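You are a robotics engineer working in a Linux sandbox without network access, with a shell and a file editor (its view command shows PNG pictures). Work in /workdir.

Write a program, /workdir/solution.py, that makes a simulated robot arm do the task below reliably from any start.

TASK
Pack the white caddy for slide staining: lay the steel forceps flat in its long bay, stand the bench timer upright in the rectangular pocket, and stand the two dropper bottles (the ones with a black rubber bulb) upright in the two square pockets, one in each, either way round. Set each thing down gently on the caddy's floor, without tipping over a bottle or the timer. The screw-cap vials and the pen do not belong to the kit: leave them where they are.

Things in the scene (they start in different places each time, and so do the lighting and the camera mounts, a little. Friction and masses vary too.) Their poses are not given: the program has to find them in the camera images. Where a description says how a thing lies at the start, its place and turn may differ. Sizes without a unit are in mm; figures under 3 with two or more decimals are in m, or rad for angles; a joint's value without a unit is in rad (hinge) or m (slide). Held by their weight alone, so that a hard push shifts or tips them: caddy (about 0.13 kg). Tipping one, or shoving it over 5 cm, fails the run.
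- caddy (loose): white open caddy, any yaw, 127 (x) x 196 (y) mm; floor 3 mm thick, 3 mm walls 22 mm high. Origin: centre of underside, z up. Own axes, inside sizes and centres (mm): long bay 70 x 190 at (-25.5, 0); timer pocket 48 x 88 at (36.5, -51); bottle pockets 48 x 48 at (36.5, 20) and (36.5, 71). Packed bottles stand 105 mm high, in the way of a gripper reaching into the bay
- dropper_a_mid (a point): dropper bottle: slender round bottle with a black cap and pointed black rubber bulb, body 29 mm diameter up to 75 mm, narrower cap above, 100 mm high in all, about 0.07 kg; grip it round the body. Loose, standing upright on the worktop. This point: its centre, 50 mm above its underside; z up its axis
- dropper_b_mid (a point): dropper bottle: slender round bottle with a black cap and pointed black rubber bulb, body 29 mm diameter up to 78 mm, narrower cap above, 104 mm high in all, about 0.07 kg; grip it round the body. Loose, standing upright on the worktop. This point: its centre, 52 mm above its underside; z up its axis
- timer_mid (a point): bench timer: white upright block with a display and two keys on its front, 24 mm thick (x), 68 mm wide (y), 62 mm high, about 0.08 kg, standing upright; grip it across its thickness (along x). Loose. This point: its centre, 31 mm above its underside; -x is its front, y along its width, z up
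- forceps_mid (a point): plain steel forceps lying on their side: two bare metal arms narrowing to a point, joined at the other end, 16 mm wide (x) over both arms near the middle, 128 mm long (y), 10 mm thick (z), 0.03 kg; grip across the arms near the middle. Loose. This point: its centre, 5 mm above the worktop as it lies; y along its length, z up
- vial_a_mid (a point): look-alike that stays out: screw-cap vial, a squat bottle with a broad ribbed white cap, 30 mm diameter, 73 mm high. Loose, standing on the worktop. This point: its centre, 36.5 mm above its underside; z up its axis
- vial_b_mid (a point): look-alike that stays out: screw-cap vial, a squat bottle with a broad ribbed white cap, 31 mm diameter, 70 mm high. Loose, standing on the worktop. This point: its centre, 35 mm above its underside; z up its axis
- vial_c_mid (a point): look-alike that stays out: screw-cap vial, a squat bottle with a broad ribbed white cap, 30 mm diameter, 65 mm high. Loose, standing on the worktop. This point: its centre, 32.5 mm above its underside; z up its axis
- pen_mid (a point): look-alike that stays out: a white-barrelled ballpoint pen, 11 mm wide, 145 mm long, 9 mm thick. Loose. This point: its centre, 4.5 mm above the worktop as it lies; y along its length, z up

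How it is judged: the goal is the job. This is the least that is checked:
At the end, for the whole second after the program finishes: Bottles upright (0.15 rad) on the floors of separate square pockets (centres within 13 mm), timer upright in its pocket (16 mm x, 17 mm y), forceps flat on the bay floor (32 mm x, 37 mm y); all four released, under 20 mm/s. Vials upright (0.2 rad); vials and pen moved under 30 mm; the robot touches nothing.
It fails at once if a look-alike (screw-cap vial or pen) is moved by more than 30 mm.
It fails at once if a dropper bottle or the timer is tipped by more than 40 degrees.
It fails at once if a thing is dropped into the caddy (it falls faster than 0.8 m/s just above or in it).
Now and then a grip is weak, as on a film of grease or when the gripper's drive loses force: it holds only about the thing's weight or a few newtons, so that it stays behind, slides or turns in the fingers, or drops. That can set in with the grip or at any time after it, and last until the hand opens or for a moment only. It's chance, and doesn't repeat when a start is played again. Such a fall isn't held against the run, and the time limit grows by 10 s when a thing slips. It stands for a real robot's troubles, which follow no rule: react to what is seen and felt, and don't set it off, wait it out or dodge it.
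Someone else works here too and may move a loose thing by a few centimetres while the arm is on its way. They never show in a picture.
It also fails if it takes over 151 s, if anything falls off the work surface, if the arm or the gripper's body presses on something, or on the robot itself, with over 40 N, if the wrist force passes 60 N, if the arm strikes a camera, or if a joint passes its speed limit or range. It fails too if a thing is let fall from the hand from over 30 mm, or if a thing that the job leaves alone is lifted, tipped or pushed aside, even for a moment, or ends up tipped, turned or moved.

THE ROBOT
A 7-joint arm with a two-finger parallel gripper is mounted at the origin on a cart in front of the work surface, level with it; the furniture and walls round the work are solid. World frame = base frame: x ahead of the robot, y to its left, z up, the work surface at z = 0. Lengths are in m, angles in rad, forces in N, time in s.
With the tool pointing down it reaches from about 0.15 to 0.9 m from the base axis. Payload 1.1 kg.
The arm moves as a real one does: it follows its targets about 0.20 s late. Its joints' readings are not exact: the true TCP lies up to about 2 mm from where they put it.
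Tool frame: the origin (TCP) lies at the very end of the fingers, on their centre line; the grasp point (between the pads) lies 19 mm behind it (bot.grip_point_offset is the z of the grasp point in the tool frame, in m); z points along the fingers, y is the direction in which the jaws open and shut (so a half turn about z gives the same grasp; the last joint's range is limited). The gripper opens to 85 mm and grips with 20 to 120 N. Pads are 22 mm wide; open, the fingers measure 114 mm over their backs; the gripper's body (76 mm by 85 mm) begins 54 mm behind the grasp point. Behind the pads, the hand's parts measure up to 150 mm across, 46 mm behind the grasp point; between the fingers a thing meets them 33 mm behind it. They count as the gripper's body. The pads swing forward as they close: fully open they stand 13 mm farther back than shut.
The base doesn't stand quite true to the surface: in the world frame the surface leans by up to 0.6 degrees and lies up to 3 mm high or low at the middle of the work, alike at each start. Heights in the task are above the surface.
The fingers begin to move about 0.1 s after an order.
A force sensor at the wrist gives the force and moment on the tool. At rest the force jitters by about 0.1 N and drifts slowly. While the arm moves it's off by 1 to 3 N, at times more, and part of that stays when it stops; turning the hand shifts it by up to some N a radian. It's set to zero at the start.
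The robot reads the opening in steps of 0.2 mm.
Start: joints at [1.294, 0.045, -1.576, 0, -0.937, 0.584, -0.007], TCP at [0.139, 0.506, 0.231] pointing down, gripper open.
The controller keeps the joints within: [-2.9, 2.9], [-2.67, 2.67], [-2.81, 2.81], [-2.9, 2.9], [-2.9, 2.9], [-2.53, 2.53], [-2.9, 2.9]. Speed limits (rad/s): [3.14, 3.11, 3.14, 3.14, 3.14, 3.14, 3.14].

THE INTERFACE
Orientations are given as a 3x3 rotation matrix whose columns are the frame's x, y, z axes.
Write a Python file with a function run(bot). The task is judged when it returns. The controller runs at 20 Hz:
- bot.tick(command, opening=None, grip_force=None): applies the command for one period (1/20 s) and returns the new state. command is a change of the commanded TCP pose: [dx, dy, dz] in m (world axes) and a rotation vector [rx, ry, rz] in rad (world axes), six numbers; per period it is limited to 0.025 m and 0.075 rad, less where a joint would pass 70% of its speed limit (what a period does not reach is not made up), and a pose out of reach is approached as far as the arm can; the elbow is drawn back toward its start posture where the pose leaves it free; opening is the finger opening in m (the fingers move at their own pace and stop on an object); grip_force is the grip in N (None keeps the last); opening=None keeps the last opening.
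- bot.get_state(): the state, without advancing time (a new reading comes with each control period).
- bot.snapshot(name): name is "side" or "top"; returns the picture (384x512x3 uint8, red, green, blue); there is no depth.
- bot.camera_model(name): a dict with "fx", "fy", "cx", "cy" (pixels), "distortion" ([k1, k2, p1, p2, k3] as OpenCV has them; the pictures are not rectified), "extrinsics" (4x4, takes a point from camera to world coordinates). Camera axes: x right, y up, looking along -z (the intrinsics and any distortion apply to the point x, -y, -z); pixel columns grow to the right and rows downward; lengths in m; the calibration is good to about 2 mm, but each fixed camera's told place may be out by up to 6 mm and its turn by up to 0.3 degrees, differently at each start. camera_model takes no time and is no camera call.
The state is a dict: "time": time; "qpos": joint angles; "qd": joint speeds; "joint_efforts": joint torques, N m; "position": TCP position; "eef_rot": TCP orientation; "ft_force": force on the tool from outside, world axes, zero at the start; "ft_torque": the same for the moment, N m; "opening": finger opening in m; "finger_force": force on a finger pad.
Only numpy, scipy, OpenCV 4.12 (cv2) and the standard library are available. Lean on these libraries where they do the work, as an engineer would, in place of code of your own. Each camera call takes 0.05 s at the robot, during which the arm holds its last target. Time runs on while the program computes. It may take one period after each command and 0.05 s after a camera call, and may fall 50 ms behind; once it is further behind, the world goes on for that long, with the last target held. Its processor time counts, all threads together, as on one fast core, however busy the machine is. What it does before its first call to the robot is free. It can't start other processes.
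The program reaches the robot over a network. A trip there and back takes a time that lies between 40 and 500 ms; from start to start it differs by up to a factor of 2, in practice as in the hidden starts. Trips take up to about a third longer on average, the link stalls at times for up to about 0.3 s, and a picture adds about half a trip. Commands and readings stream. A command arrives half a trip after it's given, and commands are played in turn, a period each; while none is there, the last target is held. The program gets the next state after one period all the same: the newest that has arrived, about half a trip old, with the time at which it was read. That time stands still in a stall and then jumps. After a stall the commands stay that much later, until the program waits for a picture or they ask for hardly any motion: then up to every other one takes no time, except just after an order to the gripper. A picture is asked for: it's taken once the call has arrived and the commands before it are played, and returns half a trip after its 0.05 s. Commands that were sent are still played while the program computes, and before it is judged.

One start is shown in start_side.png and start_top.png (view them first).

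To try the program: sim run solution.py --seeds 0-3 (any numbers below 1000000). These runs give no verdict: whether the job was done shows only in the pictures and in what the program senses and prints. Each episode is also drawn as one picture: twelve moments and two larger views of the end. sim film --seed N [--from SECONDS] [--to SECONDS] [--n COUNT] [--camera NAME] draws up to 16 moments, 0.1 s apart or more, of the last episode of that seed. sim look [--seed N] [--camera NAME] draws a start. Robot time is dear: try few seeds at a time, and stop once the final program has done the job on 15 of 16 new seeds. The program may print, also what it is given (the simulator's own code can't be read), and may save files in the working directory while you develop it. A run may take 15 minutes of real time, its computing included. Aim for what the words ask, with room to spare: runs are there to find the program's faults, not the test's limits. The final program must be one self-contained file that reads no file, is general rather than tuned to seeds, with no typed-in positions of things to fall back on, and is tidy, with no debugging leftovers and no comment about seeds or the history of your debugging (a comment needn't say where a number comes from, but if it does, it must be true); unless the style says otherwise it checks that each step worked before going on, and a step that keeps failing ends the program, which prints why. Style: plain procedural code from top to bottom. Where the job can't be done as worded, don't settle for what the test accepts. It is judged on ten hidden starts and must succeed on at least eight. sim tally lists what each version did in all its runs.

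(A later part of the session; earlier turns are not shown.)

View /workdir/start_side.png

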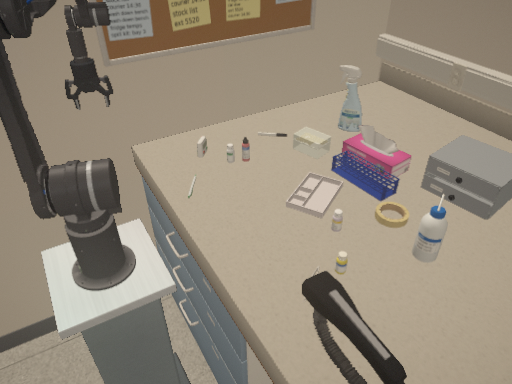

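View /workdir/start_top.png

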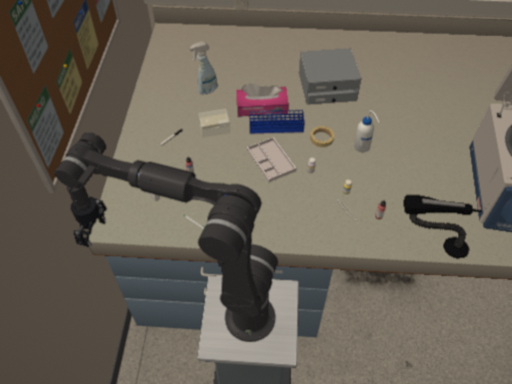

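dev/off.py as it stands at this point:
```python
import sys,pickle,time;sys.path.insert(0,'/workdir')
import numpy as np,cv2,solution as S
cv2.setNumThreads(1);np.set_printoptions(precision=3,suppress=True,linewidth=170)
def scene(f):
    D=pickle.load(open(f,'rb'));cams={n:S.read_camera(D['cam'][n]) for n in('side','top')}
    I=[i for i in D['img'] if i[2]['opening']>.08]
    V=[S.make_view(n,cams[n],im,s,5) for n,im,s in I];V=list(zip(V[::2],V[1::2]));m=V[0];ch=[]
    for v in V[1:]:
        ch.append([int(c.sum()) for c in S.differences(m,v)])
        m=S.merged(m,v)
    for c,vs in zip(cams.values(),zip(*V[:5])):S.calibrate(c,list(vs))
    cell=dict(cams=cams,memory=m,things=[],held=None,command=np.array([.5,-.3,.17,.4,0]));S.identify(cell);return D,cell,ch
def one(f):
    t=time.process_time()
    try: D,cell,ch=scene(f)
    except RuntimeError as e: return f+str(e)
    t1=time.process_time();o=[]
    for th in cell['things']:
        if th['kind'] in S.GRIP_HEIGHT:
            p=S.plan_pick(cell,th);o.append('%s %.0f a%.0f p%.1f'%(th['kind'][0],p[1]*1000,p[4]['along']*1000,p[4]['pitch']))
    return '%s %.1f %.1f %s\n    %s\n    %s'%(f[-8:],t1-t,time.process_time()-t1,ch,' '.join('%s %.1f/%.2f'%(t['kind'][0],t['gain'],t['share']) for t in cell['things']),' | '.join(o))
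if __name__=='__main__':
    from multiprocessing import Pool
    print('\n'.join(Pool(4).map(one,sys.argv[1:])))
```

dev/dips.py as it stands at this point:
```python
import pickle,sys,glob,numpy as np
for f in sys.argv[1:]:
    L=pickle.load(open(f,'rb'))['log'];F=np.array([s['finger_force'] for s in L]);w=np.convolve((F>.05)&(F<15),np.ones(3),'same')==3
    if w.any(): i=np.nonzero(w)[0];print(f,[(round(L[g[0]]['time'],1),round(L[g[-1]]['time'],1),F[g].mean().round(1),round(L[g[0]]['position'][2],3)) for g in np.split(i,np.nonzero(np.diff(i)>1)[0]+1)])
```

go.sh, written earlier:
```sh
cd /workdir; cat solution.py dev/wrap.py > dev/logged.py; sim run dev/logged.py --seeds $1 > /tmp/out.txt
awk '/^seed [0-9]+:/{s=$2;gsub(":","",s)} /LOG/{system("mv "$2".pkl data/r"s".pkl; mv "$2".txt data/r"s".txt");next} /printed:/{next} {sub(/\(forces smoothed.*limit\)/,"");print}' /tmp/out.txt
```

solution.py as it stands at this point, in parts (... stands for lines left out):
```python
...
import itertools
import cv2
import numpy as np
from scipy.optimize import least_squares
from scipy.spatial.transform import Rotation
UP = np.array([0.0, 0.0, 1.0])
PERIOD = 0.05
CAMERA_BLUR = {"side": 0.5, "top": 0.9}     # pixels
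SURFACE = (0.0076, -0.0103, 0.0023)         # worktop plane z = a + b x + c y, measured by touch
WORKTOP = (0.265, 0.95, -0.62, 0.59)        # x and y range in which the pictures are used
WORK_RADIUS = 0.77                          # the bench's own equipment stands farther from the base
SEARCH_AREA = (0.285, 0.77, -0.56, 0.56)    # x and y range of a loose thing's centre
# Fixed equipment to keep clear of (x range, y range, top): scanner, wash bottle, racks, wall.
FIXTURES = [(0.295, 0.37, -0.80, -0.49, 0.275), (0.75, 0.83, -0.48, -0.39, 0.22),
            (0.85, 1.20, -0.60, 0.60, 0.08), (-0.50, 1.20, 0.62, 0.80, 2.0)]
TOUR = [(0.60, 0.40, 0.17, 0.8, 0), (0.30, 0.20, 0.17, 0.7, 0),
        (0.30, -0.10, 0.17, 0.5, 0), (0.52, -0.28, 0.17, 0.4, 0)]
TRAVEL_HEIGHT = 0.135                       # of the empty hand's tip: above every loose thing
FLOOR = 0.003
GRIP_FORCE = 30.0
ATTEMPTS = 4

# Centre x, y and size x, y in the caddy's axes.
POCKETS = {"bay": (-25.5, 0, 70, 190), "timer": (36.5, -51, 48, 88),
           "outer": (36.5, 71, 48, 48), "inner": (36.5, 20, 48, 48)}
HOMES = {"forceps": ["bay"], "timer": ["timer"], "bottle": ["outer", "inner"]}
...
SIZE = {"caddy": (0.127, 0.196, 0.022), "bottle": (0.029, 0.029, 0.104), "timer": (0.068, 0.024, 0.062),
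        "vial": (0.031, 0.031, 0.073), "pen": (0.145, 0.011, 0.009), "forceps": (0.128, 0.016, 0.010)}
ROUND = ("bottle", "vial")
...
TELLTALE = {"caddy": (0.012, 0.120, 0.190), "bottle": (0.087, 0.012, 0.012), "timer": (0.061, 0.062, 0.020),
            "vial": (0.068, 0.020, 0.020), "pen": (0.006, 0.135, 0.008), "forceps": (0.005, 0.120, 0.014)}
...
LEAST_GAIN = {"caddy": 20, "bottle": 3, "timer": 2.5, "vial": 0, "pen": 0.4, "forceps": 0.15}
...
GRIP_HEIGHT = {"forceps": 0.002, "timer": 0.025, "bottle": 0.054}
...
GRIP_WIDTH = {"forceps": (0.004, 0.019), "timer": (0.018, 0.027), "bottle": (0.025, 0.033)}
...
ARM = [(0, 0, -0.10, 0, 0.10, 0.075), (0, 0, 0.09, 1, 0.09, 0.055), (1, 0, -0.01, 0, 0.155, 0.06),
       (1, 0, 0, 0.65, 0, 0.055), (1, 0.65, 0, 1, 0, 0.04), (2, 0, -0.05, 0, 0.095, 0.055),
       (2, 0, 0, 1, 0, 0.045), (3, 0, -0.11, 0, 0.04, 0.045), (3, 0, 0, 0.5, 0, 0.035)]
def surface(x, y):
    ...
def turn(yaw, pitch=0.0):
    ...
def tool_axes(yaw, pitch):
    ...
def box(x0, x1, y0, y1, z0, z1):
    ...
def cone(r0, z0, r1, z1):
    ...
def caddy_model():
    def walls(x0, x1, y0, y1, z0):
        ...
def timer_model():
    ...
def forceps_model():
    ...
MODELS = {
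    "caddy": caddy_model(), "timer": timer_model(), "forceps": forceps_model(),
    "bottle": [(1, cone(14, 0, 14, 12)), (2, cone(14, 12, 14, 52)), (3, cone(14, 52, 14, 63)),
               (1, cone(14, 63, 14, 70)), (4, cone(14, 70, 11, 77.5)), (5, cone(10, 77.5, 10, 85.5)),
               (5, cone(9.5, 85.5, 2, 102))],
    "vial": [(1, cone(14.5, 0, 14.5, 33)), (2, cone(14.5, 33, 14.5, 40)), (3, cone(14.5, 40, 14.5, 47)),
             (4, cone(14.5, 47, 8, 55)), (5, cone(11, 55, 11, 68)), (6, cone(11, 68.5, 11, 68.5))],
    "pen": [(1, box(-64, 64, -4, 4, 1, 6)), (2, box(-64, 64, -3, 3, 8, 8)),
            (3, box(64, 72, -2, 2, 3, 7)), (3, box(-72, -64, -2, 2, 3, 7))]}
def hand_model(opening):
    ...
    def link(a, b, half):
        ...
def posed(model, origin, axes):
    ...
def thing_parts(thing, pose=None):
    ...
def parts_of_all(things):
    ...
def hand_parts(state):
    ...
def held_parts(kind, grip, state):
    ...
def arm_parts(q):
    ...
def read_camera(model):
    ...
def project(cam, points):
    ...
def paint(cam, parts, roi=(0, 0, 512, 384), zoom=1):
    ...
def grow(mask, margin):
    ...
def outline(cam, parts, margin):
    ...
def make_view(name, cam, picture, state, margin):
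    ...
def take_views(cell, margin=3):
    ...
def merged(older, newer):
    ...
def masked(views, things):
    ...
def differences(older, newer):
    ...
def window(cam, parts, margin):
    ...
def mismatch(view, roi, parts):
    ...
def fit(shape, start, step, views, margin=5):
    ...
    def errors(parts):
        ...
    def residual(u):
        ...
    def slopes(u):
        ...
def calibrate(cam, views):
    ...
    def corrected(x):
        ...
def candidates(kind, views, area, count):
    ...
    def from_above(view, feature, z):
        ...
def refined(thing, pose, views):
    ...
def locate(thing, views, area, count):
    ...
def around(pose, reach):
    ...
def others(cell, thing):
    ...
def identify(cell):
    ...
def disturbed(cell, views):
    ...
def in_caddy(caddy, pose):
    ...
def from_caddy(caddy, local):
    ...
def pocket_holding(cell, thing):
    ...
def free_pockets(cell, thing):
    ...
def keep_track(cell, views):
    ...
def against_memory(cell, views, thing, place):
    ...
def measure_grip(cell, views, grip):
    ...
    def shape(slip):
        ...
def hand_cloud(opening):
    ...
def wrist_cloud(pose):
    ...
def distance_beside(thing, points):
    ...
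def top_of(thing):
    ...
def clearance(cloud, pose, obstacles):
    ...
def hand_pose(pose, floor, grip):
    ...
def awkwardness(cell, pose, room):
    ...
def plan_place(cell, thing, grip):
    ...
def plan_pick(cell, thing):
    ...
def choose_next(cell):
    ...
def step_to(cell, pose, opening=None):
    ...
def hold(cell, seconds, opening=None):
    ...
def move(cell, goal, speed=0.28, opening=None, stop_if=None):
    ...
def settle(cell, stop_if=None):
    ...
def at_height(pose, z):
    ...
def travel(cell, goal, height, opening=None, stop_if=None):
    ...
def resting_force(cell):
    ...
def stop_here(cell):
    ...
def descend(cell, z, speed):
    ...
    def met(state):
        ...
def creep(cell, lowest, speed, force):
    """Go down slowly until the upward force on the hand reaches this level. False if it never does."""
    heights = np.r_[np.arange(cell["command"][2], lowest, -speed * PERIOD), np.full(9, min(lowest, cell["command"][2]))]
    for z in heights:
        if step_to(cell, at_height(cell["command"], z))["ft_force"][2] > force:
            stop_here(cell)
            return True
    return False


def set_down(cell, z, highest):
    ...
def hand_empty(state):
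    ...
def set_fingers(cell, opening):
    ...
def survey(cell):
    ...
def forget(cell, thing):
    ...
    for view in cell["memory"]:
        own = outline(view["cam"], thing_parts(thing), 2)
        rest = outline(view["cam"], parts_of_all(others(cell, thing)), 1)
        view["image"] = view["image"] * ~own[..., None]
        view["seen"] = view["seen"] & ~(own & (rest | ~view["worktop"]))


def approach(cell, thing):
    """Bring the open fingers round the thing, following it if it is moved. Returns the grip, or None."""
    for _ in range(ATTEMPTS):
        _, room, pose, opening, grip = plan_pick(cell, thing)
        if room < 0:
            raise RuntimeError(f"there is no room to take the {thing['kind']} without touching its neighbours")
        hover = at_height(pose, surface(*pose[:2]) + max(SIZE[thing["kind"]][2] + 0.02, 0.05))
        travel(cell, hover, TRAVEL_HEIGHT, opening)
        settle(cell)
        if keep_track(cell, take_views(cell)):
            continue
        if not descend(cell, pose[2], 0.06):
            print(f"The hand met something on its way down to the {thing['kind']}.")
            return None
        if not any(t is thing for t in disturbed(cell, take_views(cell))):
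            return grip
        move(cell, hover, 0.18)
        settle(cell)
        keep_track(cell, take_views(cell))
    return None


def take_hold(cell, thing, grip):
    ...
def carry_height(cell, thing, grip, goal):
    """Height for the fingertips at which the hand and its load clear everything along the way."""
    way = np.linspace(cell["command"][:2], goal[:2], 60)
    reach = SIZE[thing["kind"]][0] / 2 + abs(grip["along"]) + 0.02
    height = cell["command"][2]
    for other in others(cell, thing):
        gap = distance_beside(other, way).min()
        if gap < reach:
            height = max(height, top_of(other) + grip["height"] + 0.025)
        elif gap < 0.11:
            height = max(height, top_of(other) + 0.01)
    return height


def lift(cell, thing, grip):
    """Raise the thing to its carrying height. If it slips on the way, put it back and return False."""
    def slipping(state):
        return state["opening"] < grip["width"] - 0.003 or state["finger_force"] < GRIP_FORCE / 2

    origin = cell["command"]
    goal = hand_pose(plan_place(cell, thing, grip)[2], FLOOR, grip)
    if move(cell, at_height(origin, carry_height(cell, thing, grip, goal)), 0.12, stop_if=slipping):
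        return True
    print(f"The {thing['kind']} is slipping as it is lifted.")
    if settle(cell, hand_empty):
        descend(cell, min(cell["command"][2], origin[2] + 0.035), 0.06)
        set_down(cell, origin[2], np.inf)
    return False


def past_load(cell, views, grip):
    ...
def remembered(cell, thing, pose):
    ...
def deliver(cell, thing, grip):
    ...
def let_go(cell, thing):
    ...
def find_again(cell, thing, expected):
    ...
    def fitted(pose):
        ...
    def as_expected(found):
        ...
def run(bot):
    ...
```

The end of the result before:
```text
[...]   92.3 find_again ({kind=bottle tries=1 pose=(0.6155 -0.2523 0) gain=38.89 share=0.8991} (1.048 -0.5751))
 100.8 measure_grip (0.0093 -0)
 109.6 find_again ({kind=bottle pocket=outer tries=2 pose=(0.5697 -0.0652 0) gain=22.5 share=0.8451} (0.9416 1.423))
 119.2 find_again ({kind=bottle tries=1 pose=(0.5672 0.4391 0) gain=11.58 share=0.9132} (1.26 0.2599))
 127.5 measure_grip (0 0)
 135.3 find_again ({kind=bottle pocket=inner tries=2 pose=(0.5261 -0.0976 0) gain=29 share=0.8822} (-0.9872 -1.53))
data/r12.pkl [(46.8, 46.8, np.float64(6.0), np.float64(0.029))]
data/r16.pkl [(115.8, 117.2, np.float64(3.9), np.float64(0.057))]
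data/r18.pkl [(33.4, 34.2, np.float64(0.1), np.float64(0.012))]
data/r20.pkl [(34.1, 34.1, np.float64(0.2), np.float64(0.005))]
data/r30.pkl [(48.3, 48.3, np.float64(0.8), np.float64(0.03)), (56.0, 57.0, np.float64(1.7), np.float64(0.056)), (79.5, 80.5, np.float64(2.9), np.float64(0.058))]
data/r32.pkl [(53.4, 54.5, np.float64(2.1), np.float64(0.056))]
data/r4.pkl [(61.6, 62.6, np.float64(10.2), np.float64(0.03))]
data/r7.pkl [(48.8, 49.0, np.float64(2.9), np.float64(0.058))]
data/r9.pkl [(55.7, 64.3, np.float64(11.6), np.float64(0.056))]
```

```bash
cd /workdir; python3 - <<'E'
s=open('solution.py').read()
def rep(a,b):
    global s
    assert s.count(a)==1,a
    s=s.replace(a,b)
rep('''    if move(cell, at_height(origin, carry_height(cell, thing, grip, goal)), 0.12, stop_if=slipping):
        return True''','''    raised = at_height(origin, carry_height(cell, thing, grip, goal))
    if move(cell, raised, 0.12, stop_if=slipping) and settle(cell, slipping):
        return True''')
rep('''        descend(cell, min(cell["command"][2], origin[2] + 0.035), 0.06)''','''        longest_slide = SIZE[thing["kind"]][2] - grip["height"] + 0.005
        descend(cell, min(cell["command"][2], origin[2] + longest_slide), 0.06)''')
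rep('''        if step_to(cell, at_height(cell["command"], z))["ft_force"][2] > force:''','''        state = step_to(cell, at_height(cell["command"], z))
        if state["ft_force"][2] > force or hand_empty(state):''')
rep('''    """Go down slowly until the upward force on the hand reaches this level. False if it never does."""''','''    """Lower the held thing slowly until the upward force reaches this level or the thing is lost.

    Returns False if neither happens."""''')
rep('''        gap = distance_beside(other, way).min()
''','''        gap = distance_beside(other, way).min() - (0 if other["pocket"] else NUDGE)
''')
rep("elif gap < 0.11:","elif gap < 0.08:")
rep('FLOOR = 0.003\n','NUDGE = 0.04                                # by which someone may move a thing at any time\nFLOOR = 0.003                               # of the caddy\n')
rep('''        hover = at_height(pose, surface(*pose[:2]) + max(SIZE[thing["kind"]][2] + 0.02, 0.05))
        travel(cell, hover, TRAVEL_HEIGHT, opening)
        settle(cell)
        if keep_track(cell, take_views(cell)):
            continue
''','''        hover = at_height(pose, max(top_of(thing) + 0.02, 0.05))
        if room < NUDGE and hover[2] < TRAVEL_HEIGHT - 0.02:
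            if look_from(cell, at_height(pose, TRAVEL_HEIGHT), opening):
                continue
        if look_from(cell, hover, opening):
            continue
''')
rep('''        move(cell, hover, 0.18)
        settle(cell)
        keep_track(cell, take_views(cell))
    return None''','''        look_from(cell, hover, opening)
    return None''')
rep('''def approach(''','''def look_from(cell, pose, opening):
    """Take the empty hand to this pose and look. Tells whether anything had moved."""
    travel(cell, pose, TRAVEL_HEIGHT, opening)
    settle(cell)
    return keep_track(cell, take_views(cell))


def approach(''')
open('solution.py','w').write(s)
E
cat > dev/single.py <<'E'
import sys;sys.path.insert(0,'dev')
from off import *
def one(f):
    D=pickle.load(open(f,'rb'));D['img']=D['img'][:10];pickle.dump(D,open('/tmp/x'+f[5:],'wb'))
    D,cell,ch=scene('/tmp/x'+f[5:]);th=cell['things'][-1];V=S.masked(cell['memory'],cell['things'][:-1]);o=f+' both %.2f/%.2f (%.2f %.2f)'%(th['gain'],th['share'],*th['pose'][:2])
    for v in V:
        vis=v['seen'][S.outline(v['cam'],S.thing_parts(th),0)].mean()
        r=S.locate(th,[v],S.SEARCH_AREA,3);d=r['pose']-th['pose'];o+=' | %s vis %.1f %.2f/%.2f err %.0f %.0fdeg'%(v['name'],vis,r['gain'],r['share'],1000*np.hypot(*d[:2]),57*abs(np.sin(d[2])))
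    return o
from multiprocessing import Pool
print('\n'.join(Pool(4).map(one,sys.argv[1:])))
E
export OMP_NUM_THREADS=1 OPENBLAS_NUM_THREADS=1; python3 dev/single.py data/r*.pkl data/s{8,10,11,14,15,17,19,21,22}.pkl
```

```text
data/r0.pkl both 1.89/0.49 (0.37 -0.33) | side vis 1.0 0.53/0.33 err 1 0deg | top vis 1.0 1.58/0.71 err 2 0deg
data/r1.pkl both 2.81/0.69 (0.51 -0.16) | side vis 1.0 0.51/0.42 err 1 0deg | top vis 1.0 2.32/0.80 err 4 0deg
data/r12.pkl both 3.09/0.73 (0.36 0.34) | side vis 1.0 2.22/0.78 err 0 0deg | top vis 1.0 0.88/0.64 err 6 1deg
data/r13.pkl both 3.84/0.71 (0.47 -0.27) | side vis 0.9 1.93/0.67 err 1 0deg | top vis 1.0 1.99/0.79 err 3 0deg
data/r16.pkl both 5.94/0.78 (0.39 0.21) | side vis 1.0 4.60/0.80 err 0 0deg | top vis 1.0 1.42/0.75 err 1 1deg
data/r18.pkl both 5.56/0.74 (0.47 -0.21) | side vis 1.0 3.33/0.72 err 1 0deg | top vis 1.0 2.27/0.78 err 1 1deg
data/r2.pkl both 4.05/0.63 (0.50 -0.26) | side vis 1.0 4.02/0.71 err 0 0deg | top vis 1.0 0.11/0.13 err 42 7deg
data/r20.pkl both 2.74/0.67 (0.53 0.26) | side vis 0.5 1.93/0.79 err 2 0deg | top vis 0.8 0.87/0.53 err 1 1deg
data/r3.pkl both 4.42/0.78 (0.46 0.32) | side vis 1.0 1.79/0.74 err 1 0deg | top vis 1.0 2.66/0.82 err 1 0deg
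data/r30.pkl both 2.28/0.59 (0.40 0.20) | side vis 1.0 0.94/0.50 err 0 1deg | top vis 0.9 1.45/0.71 err 1 2deg
data/r31.pkl both 2.19/0.79 (0.44 -0.38) | side vis 0.0 0.01/0.17 err 249 28deg | top vis 0.7 2.16/0.81 err 1 0deg
data/r32.pkl both 2.41/0.64 (0.42 0.28) | side vis 1.0 1.83/0.68 err 4 0deg | top vis 1.0 0.60/0.54 err 9 1deg
data/r33.pkl both 4.41/0.72 (0.40 -0.25) | side vis 1.0 2.54/0.70 err 2 0deg | top vis 1.0 1.88/0.74 err 3 0deg
data/r4.pkl both 2.03/0.68 (0.49 0.19) | side vis 1.0 1.20/0.69 err 0 0deg | top vis 1.0 0.84/0.67 err 2 0deg
data/r5.pkl both 3.28/0.63 (0.50 -0.29) | side vis 0.9 0.24/0.19 err 14 2deg | top vis 1.0 3.03/0.78 err 4 0deg
data/r6.pkl both 6.29/0.75 (0.42 -0.15) | side vis 1.0 4.81/0.76 err 3 0deg | top vis 1.0 1.44/0.71 err 4 1deg
data/r7.pkl both 1.95/0.66 (0.40 0.15) | side vis 1.0 0.62/0.53 err 0 1deg | top vis 0.8 1.35/0.75 err 1 1deg
data/r9.pkl both 5.92/0.80 (0.50 0.24) | side vis 1.0 3.25/0.82 err 1 1deg | top vis 1.0 2.77/0.82 err 1 1deg
data/s8.pkl both 6.24/0.73 (0.43 -0.27) | side vis 1.0 4.44/0.72 err 0 0deg | top vis 1.0 1.75/0.73 err 0 1deg
data/s10.pkl both 2.24/0.57 (0.40 -0.24) | side vis 1.0 1.32/0.59 err 1 0deg | top vis 1.0 0.97/0.56 err 0 1deg
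data/s11.pkl both 1.67/0.67 (0.43 0.32) | side vis 0.8 0.72/0.73 err 3 1deg | top vis 0.7 0.97/0.65 err 3 1deg
data/s14.pkl both 2.27/0.58 (0.46 -0.13) | side vis 1.0 1.12/0.54 err 0 0deg | top vis 1.0 1.27/0.68 err 2 0deg
data/s15.pkl both 2.33/0.75 (0.51 0.23) | side vis 1.0 2.33/0.75 err 0 0deg | top vis 0.0 0.02/0.82 err 83 50deg
data/s17.pkl both 1.71/0.41 (0.37 -0.36) | side vis 0.9 1.71/0.53 err 7 0deg | top vis 1.0 0.46/0.47 err 7 1deg
data/s19.pkl both 0.51/0.39 (0.52 0.26) | side vis 1.0 0.51/0.40 err 0 0deg | top vis 0.0 0.04/0.40 err 301 1deg
data/s21.pkl both 2.97/0.73 (0.44 0.19) | side vis 1.0 1.28/0.60 err 11 0deg | top vis 0.9 1.45/0.76 err 2 1deg
data/s22.pkl both 2.58/0.67 (0.53 0.25) | side vis 1.0 2.11/0.69 err 7 0deg | top vis 1.0 0.31/0.39 err 3 1deg
```

```bash
cd /workdir; bash dev/go.sh 40-49 | grep -v drawn; for k in $(seq 40 49); do echo == $k; grep -hE "find_again|plan_p" data/r$k.txt | sed -E 's/.*plan_pick ([a-z]+)\([^ ]+ ([^ ]+) .*along=([^ ]+) pitch=([^ ]+) .*/P \1 \2 \3 \4/; s/.*plan_place \([^ ]+ ([^ ]+) .*/L \1/; s/.*find_again.*(gain=.*)/F \1\n/' | uniq | tr '\n' ';' | sed 's/;;/\n/g'; done; python3 dev/dips.py data/r4?.pkl
```

```text
seed 40: ran (88.88 s, 4.58 s of it while the program computed)
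  peaks : {'wrist_N': 7.84, 'joint_speed': 0.4}
    87.5 The caddy is packed.
seed 41: ran (87.52 s, 4.37 s of it while the program computed)
  peaks : {'wrist_N': 7.52, 'joint_speed': 0.44}; upsets: ['dropper_a was moved 15 mm at 1.8 s']
    86.1 The caddy is packed.
seed 42: ran (92.91 s, 5.24 s of it while the program computed)
  peaks : {'wrist_N': 8.82, 'joint_speed': 0.45}
    37.1 The timer is slipping as it is lifted.
    91.5 The caddy is packed.
seed 43: ran (86.5 s, 4.61 s of it while the program computed)
  peaks : {'wrist_N': 8.86, 'joint_speed': 0.46}
    85.1 The caddy is packed.
seed 44: ran (103.9 s, 5.13 s of it while the program computed)
  peaks : {'wrist_N': 10.04, 'joint_speed': 0.42}
    35.9 The timer is slipping as it is lifted.
    48.4 The timer is slipping as it is lifted.
    102.5 The caddy is packed.
seed 45: ran (95.09 s, 4.63 s of it while the program computed)
  peaks : {'wrist_N': 7.6, 'joint_speed': 0.36}
    19.0 The grip on the forceps is weak.
    93.6 The caddy is packed.
seed 46: ran (84.84 s, 4.42 s of it while the program computed)
  peaks : {'wrist_N': 6.94, 'joint_speed': 0.45}
    83.5 The caddy is packed.
seed 47: ran (84.38 s, 4.4 s of it while the program computed)
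  peaks : {'wrist_N': 7.83, 'joint_speed': 0.4}
    83.0 The caddy is packed.
seed 48: ran (83.0 s, 4.44 s of it while the program computed)
  peaks : {'wrist_N': 6.57, 'joint_speed': 0.45}; upsets: ['dropper_a was moved 16 mm at 1.6 s']
    81.6 The caddy is packed.
seed 49: ran (87.87 s, 4.33 s of it while the program computed)
  peaks : {'wrist_N': 7.58, 'joint_speed': 0.44}; upsets: ['dropper_a was moved 26 mm at 50.3 s']
    51.9 The bottle has been moved by 26 mm.
    86.5 The caddy is packed.
10 run
== 40
P forceps 0.0412 0 0;L 0.0691;F gain=9.315 share=0.8231} (-0.5572 -0.396))
P timer 0.0674 0 0;L 0.0255;F gain=14.11 share=0.8446} (-0.0573 -1.35))
P bottle 0.0511 0 0;L 0.0499;F gain=17.05 share=0.8444} (1.676 1.409))
P bottle 0.029 0 0;L 0.0205;F gain=14.46 share=0.7843} (-0.3863 -3.467))
== 41
P forceps 0.024 -0.012 0;L 0.0814;F gain=5.343 share=0.6852} (2.253 1.353))
P timer 0.1281 0 0;L 0.0268;F gain=17.65 share=0.9334} (-0.0955 -1.69))
P bottle 0.0619 0 0;L 0.0508;F gain=20.25 share=0.887} (0.4165 2.317))
P bottle 0.016 0 0;L 0.02;F gain=14.72 share=0.8375} (0.0117 -0.4912))
== 42
P forceps 0.1002 0 0;L 0.0815;F gain=10.01 share=0.8278} (-0.3989 -0.0656))
P timer 0.042 0 0;L 0.0259;F gain=20.79 share=0.8631} (0.1937 1.973))
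P timer 0.0431 0 0;L 0.0259;F gain=12.35 share=0.8847} (1.44 -1.114))
P bottle 0.0996 0 0;L 0.0341;F gain=12.22 share=0.7668} (0.8134 2.209))
P bottle 0.0255 0 0;L 0.021;F gain=12.23 share=0.8156} (-0.3044 -1.02))
== 43
P forceps 0.016 0 0;L 0.1287;F gain=5.101 share=0.787} (-1.021 -0.6629))
P timer 0.0353 0 0;L 0.0246;F gain=16.44 share=0.9212} (1.011 -0.3402))
P bottle 0.0742 0 0;L 0.0508;F gain=16.11 share=0.8217} (0.1198 0.4094))
P bottle 0.0529 0 0;L 0.0217;F gain=12.69 share=0.8433} (-0.1374 -1.614))
== 44
P forceps 0.0567 0 0;L 0.1635;F gain=8.171 share=0.8499} (1.03 0.4806))
P timer 0.0145 -0.008 0;L 0.0267;F gain=7.766 share=0.8392} (2.184 -0.0791))
P timer 0.0144 0 0;L 0.0346;F gain=7.954 share=0.8348} (-2.669 -2.752))
P timer 0.0148 -0.008 0;L 0.0267;F gain=15.13 share=0.8758} (-0.0473 0.0767))
P bottle 0.095 0 0;L 0.0505;F gain=38.36 share=0.8695} (-0.2598 0.7813))
P bottle 0.1011 0 0;L 0.0213;F gain=12.6 share=0.9277} (0.8199 0.514))
== 45
P forceps 0.0815 0 0;F gain=1.518 share=0.6136} (-2.918 -3.68))
P forceps 0.0861 0 0;L 0.0353;F gain=7.782 share=0.7918} (-0.1168 0.202))
P timer 0.0235 0 0;L 0.0265;F gain=18.02 share=0.8791} (1.577 0.2819))
P bottle 0.0379 0 0;L 0.0508;F gain=31.54 share=0.8486} (0.5232 0.7131))
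P bottle 0.1097 0 0;L 0.0212;F gain=13.93 share=0.8312} (0.1868 0.0041))
== 46
P forceps 0.034 0 0;L 0.1134;F gain=19.99 share=0.8221} (-0.9171 -0.2927))
P timer 0.0516 0 0;L 0.0276;F gain=43.6 share=0.9141} (-0.6808 -2.222))
P bottle 0.0434 0 0;L 0.0501;F gain=17.39 share=0.8365} (1.037 1.908))
P bottle 0.0882 0 0;L 0.0218;F gain=29.6 share=0.8861} (-0.2093 0.7058))
== 47
P forceps 0.0381 0 0;L 0.1278;F gain=10.33 share=0.8009} (1.256 -1.436))
P timer 0.0541 0 0;L 0.0275;F gain=19.87 share=0.8296} (0 0))
P bottle 0.056 0 0;L 0.0496;F gain=16.97 share=0.7669} (-0.4303 -0.8416))
P bottle 0.0525 0 0;L 0.0221;F gain=16.33 share=0.8374} (1.493 2.028))
== 48
P forceps 0.0807 0 0;L 0.0719;F gain=11.76 share=0.7773} (-0.6167 -0.3769))
P timer 0.1085 0 0;L 0.0134;F gain=16.92 share=0.8664} (1.523 -1.946))
P bottle 0.0344 0 0;L 0.0505;F gain=16.93 share=0.8208} (0.789 1.793))
P bottle 0.111 0 0;L 0.0211;F gain=15.47 share=0.7958} (-0.352 -1.34))
== 49
P forceps 0.0214 0 0;L 0.1129;F gain=10.54 share=0.8461} (-1.263 0.3424))
P timer 0.0535 0 0;L 0.0261;F gain=17.66 share=0.8614} (-1.718 -0.446))
P bottle 0.0259 0 0;P bottle 0.0218 0 0;L 0.0417;F gain=12.59 share=0.8533} (0.1506 -0.9527))
P bottle 0.0382 0 0;L 0.0212;F gain=16.49 share=0.8815} (1.319 1.87))
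data/r44.pkl [(36.0, 36.2, np.float64(6.6), np.float64(0.029))]
data/r45.pkl [(18.0, 19.1, np.float64(0.7), np.float64(0.007))]
```

```bash
cd /workdir; python3 - <<'E'
import pickle,sys,numpy as np
for k,a,b in ((42,36.4,37.8),(44,35.4,36.6),(44,47.7,48.9)):
  print(k)
  for s in pickle.load(open(f'data/r{k}.pkl','rb'))['log']:
    if a<s['time']<b: print(round(s['time'],2),(s['position']*1000).round(1),s['ft_force'].round(1),round(s['opening']*1000,1),round(s['finger_force'],1))
import cv2,glob
T=[cv2.resize(cv2.imread(glob.glob(f'pics/film_*_{k}.png')[-1])[790:1040,730:1070],None,fx=1.15,fy=1.15,interpolation=cv2.INTER_CUBIC) for k in range(40,50)]
cv2.imwrite('/tmp/a.png',np.vstack([np.hstack(T[:5]),np.hstack(T[5:])]))
E
```

View /tmp/a.png

```text
42
36.42 [ 528.2 -148.1   27.6] [ 0.4 -0.6  3.3] 21.0 31.4
36.48 [ 528.3 -148.1   27.6] [ 0.2 -0.6  3.4] 21.0 31.4
36.53 [ 528.3 -148.1   27.6] [ 0.3 -0.8  3.3] 21.0 31.4
36.58 [ 528.3 -148.1   27.6] [ 0.1 -0.5  3.1] 21.0 31.4
36.63 [ 528.3 -148.1   27.6] [ 0.2 -0.5  3.2] 21.0 31.4
36.67 [ 528.3 -148.1   27.6] [ 0.5 -0.6  3.3] 21.0 31.4
36.72 [ 528.3 -148.1   27.6] [-0.  -0.4  3.1] 21.0 31.4
36.78 [ 528.  -148.    27.7] [ 0.6 -0.3 -1. ] 21.0 30.8
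36.83 [ 526.3 -147.5   28.6] [ 0.3  0.4 -1.8] 21.0 29.3
36.88 [ 524.4 -147.    32.6] [-0.2 -1.8 -0.7] 20.7 29.3
36.93 [ 524.6 -147.    38.6] [-1.1 -0.6 -1.8] 20.2 29.3
36.98 [ 525.7 -147.4   46.2] [-0.2 -0.4 -1. ] 19.7 29.3
37.03 [ 526.9 -147.7   54.4] [-0.4 -0.6  0.4] 19.1 29.3
37.08 [ 528.1 -148.1   62.6] [-0.4  0.7  2.3] 15.6 0.5
37.13 [ 529.2 -148.4   69.9] [ 0.4 -0.1  1.8] 7.6 0.0
37.18 [ 529.5 -148.5   75.6] [-0.1 -1.   0.3] 0.6 0.0
37.23 [ 529.5 -148.5   79. ] [0.6 0.4 0.2] 0.0 0.0
37.28 [ 529.3 -148.4   82. ] [0.3 0.  0.5] 0.0 0.0
37.33 [ 528.9 -148.3   83.2] [-0.1 -0.3  0.1] 0.0 0.0
37.38 [ 528.5 -148.2   83.7] [-0.2 -0.4  0.1] 1.4 0.0
37.43 [ 528.2 -148.1   83.9] [-0.1  0.1  0.1] 8.4 0.0
37.49 [ 528. -148.   84.] [-0.2 -0.  -0.2] 17.0 0.0
37.53 [ 527.9 -148.    84.1] [-0.1  0.  -0.2] 23.2 0.0
37.58 [ 527.9 -148.    84.2] [-0.  -0.1 -0.3] 30.8 0.0
37.63 [ 528.  -148.    84.4] [ 0.1 -0.3 -0.4] 33.9 0.0
37.68 [ 528.  -148.    84.5] [ 0.1 -0.4 -0.1] 34.0 0.0
37.74 [ 528.1 -148.1   84.6] [ 0.2 -0.2 -0. ] 34.0 0.0
37.78 [ 528.1 -148.1   84.7] [ 0.4 -0.2 -0. ] 34.0 0.0
37.78 [ 528.1 -148.1   84.7] [ 0.4 -0.2 -0. ] 34.0 0.0
37.78 [ 528.1 -148.1   84.7] [ 0.4 -0.2 -0. ] 34.0 0.0
37.78 [ 528.1 -148.1   84.7] [ 0.4 -0.2 -0. ] 34.0 0.0
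37.78 [ 528.1 -148.1   84.7] [ 0.4 -0.2 -0. ] 34.0 0.0
44
35.43 [506.9 330.2  28.8] [ 0.1 -0.6 -0. ] 33.1 0.0
35.49 [506.9 330.3  28.8] [0.3 1.7 0.2] 24.2 0.3
35.54 [507.2 330.4  29. ] [-0.9 -1.3 12.9] 21.0 32.9
35.58 [507.2 330.4  29. ] [-0.9 -1.2  9. ] 21.0 32.2
35.63 [507.2 330.4  29. ] [-0.9 -1.2  9.1] 21.0 32.2
35.68 [507.2 330.4  29. ] [-1.1 -0.9  9.2] 21.0 32.2
35.74 [507.2 330.4  29. ] [-0.9 -1.1  9.2] 21.0 32.2
35.77 [507.2 330.4  29. ] [-0.7 -1.2  9. ] 21.0 32.2
35.83 [507.2 330.4  28.9] [ 1.2 -0.4  4.9] 21.0 30.7
35.88 [507.2 330.4  28.9] [-0.1 -0.3  3.5] 21.0 30.8
35.92 [507.2 330.4  28.8] [ 0.1 -0.9  0.5] 21.6 10.8
35.98 [507.2 330.4  28.8] [ 0.1 -0.6  0.4] 21.8 7.6
36.03 [507.1 330.4  28.8] [ 0.5 -0.8  0.7] 21.8 7.6
36.08 [507.1 330.5  28.8] [ 0.7 -0.4  0.4] 21.8 7.4
36.13 [506.2 330.   29. ] [-0.  -0.4 -0.2] 21.8 7.1
36.18 [505.4 329.5  29.8] [ 0.1 -0.2 -0.1] 21.8 6.0
36.23 [505.4 329.5  31.3] [ 0.8 -0.4 -0.1] 21.8 4.1
36.28 [505.8 329.8  32.8] [ 0.5 -1.3  0.3] 21.8 3.4
36.33 [506.2 330.1  34.2] [-1.1 -0.6 -1.1] 20.5 31.3
36.38 [506.6 330.3  35.1] [ 0.4 -0.4 -1.1] 20.5 35.9
36.42 [506.7 330.4  35.7] [ 0.  -0.4 -1.1] 20.5 35.9
36.48 [506.8 330.5  36.2] [ 0.1 -0.6 -1.2] 20.5 35.9
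36.53 [506.9 330.5  36.6] [ 0.  -0.7 -1. ] 20.5 35.9
36.58 [507.  330.6  36.8] [ 0.2 -0.8 -1.5] 20.5 35.9
44
47.75 [516.9 327.8  42.8] [-0.5 -0.6  5.7] 20.0 33.6
47.8 [516.9 327.8  42.8] [-0.3 -0.6  6.1] 20.0 33.6
47.85 [516.9 327.8  42.8] [-0.4 -1.   5.6] 20.0 33.6
47.9 [516.9 327.8  42.8] [ 0.3 -0.7  2.9] 20.0 30.0
47.95 [516.9 327.8  42.8] [ 0.1 -0.8  3. ] 20.0 29.9
47.99 [516.9 327.8  42.8] [ 0.2 -0.6  2.8] 20.0 29.9
48.05 [516.9 327.8  42.8] [ 0.2 -0.7  2.9] 20.0 29.9
48.1 [516.9 327.8  42.8] [ 0.1 -0.5  2.9] 20.0 29.9
48.15 [516.9 327.8  42.8] [ 0.1 -0.5  2. ] 20.0 27.2
48.2 [516.9 327.8  42.8] [ 0.5 -0.6  1.8] 20.2 24.7
48.25 [516.9 327.8  42.8] [ 0.8 -0.4  1.1] 20.2 24.5
48.3 [515.9 327.2  43.2] [ 0.5 -0.6 -0.6] 20.2 23.6
48.35 [514.5 326.3  45.6] [ 0.1  0.2 -0.9] 20.2 19.1
48.38 [514.2 326.1  48.5] [ 0.5 -0.  -0.6] 20.2 13.8
48.38 [514.2 326.1  48.5] [ 0.5 -0.  -0.6] 20.2 13.8
48.5 [515.7 327.   65.4] [-1.7  0.4 -1.2] 15.1 0.0
48.55 [516.7 327.7  74.2] [-0.3 -0.4 -1. ] 7.0 0.0
48.59 [517.4 328.1  81.2] [ 0.2 -1.4 -0.6] 1.0 0.0
48.65 [518.3 328.7  88.8] [-0.3 -1.7  0.2] 0.0 0.0
48.7 [518.6 328.8  92.7] [ 0.3 -0.2  0.6] 0.0 0.0
48.75 [518.3 328.7  94.7] [ 0.5 -0.5  0.3] 0.0 0.0
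48.79 [517.9 328.4  95.3] [ 0.  -0.2 -0.3] 1.4 0.0
48.85 [517.3 328.1  95.5] [ 0.3 -0.2 -0.2] 9.5 0.0
```

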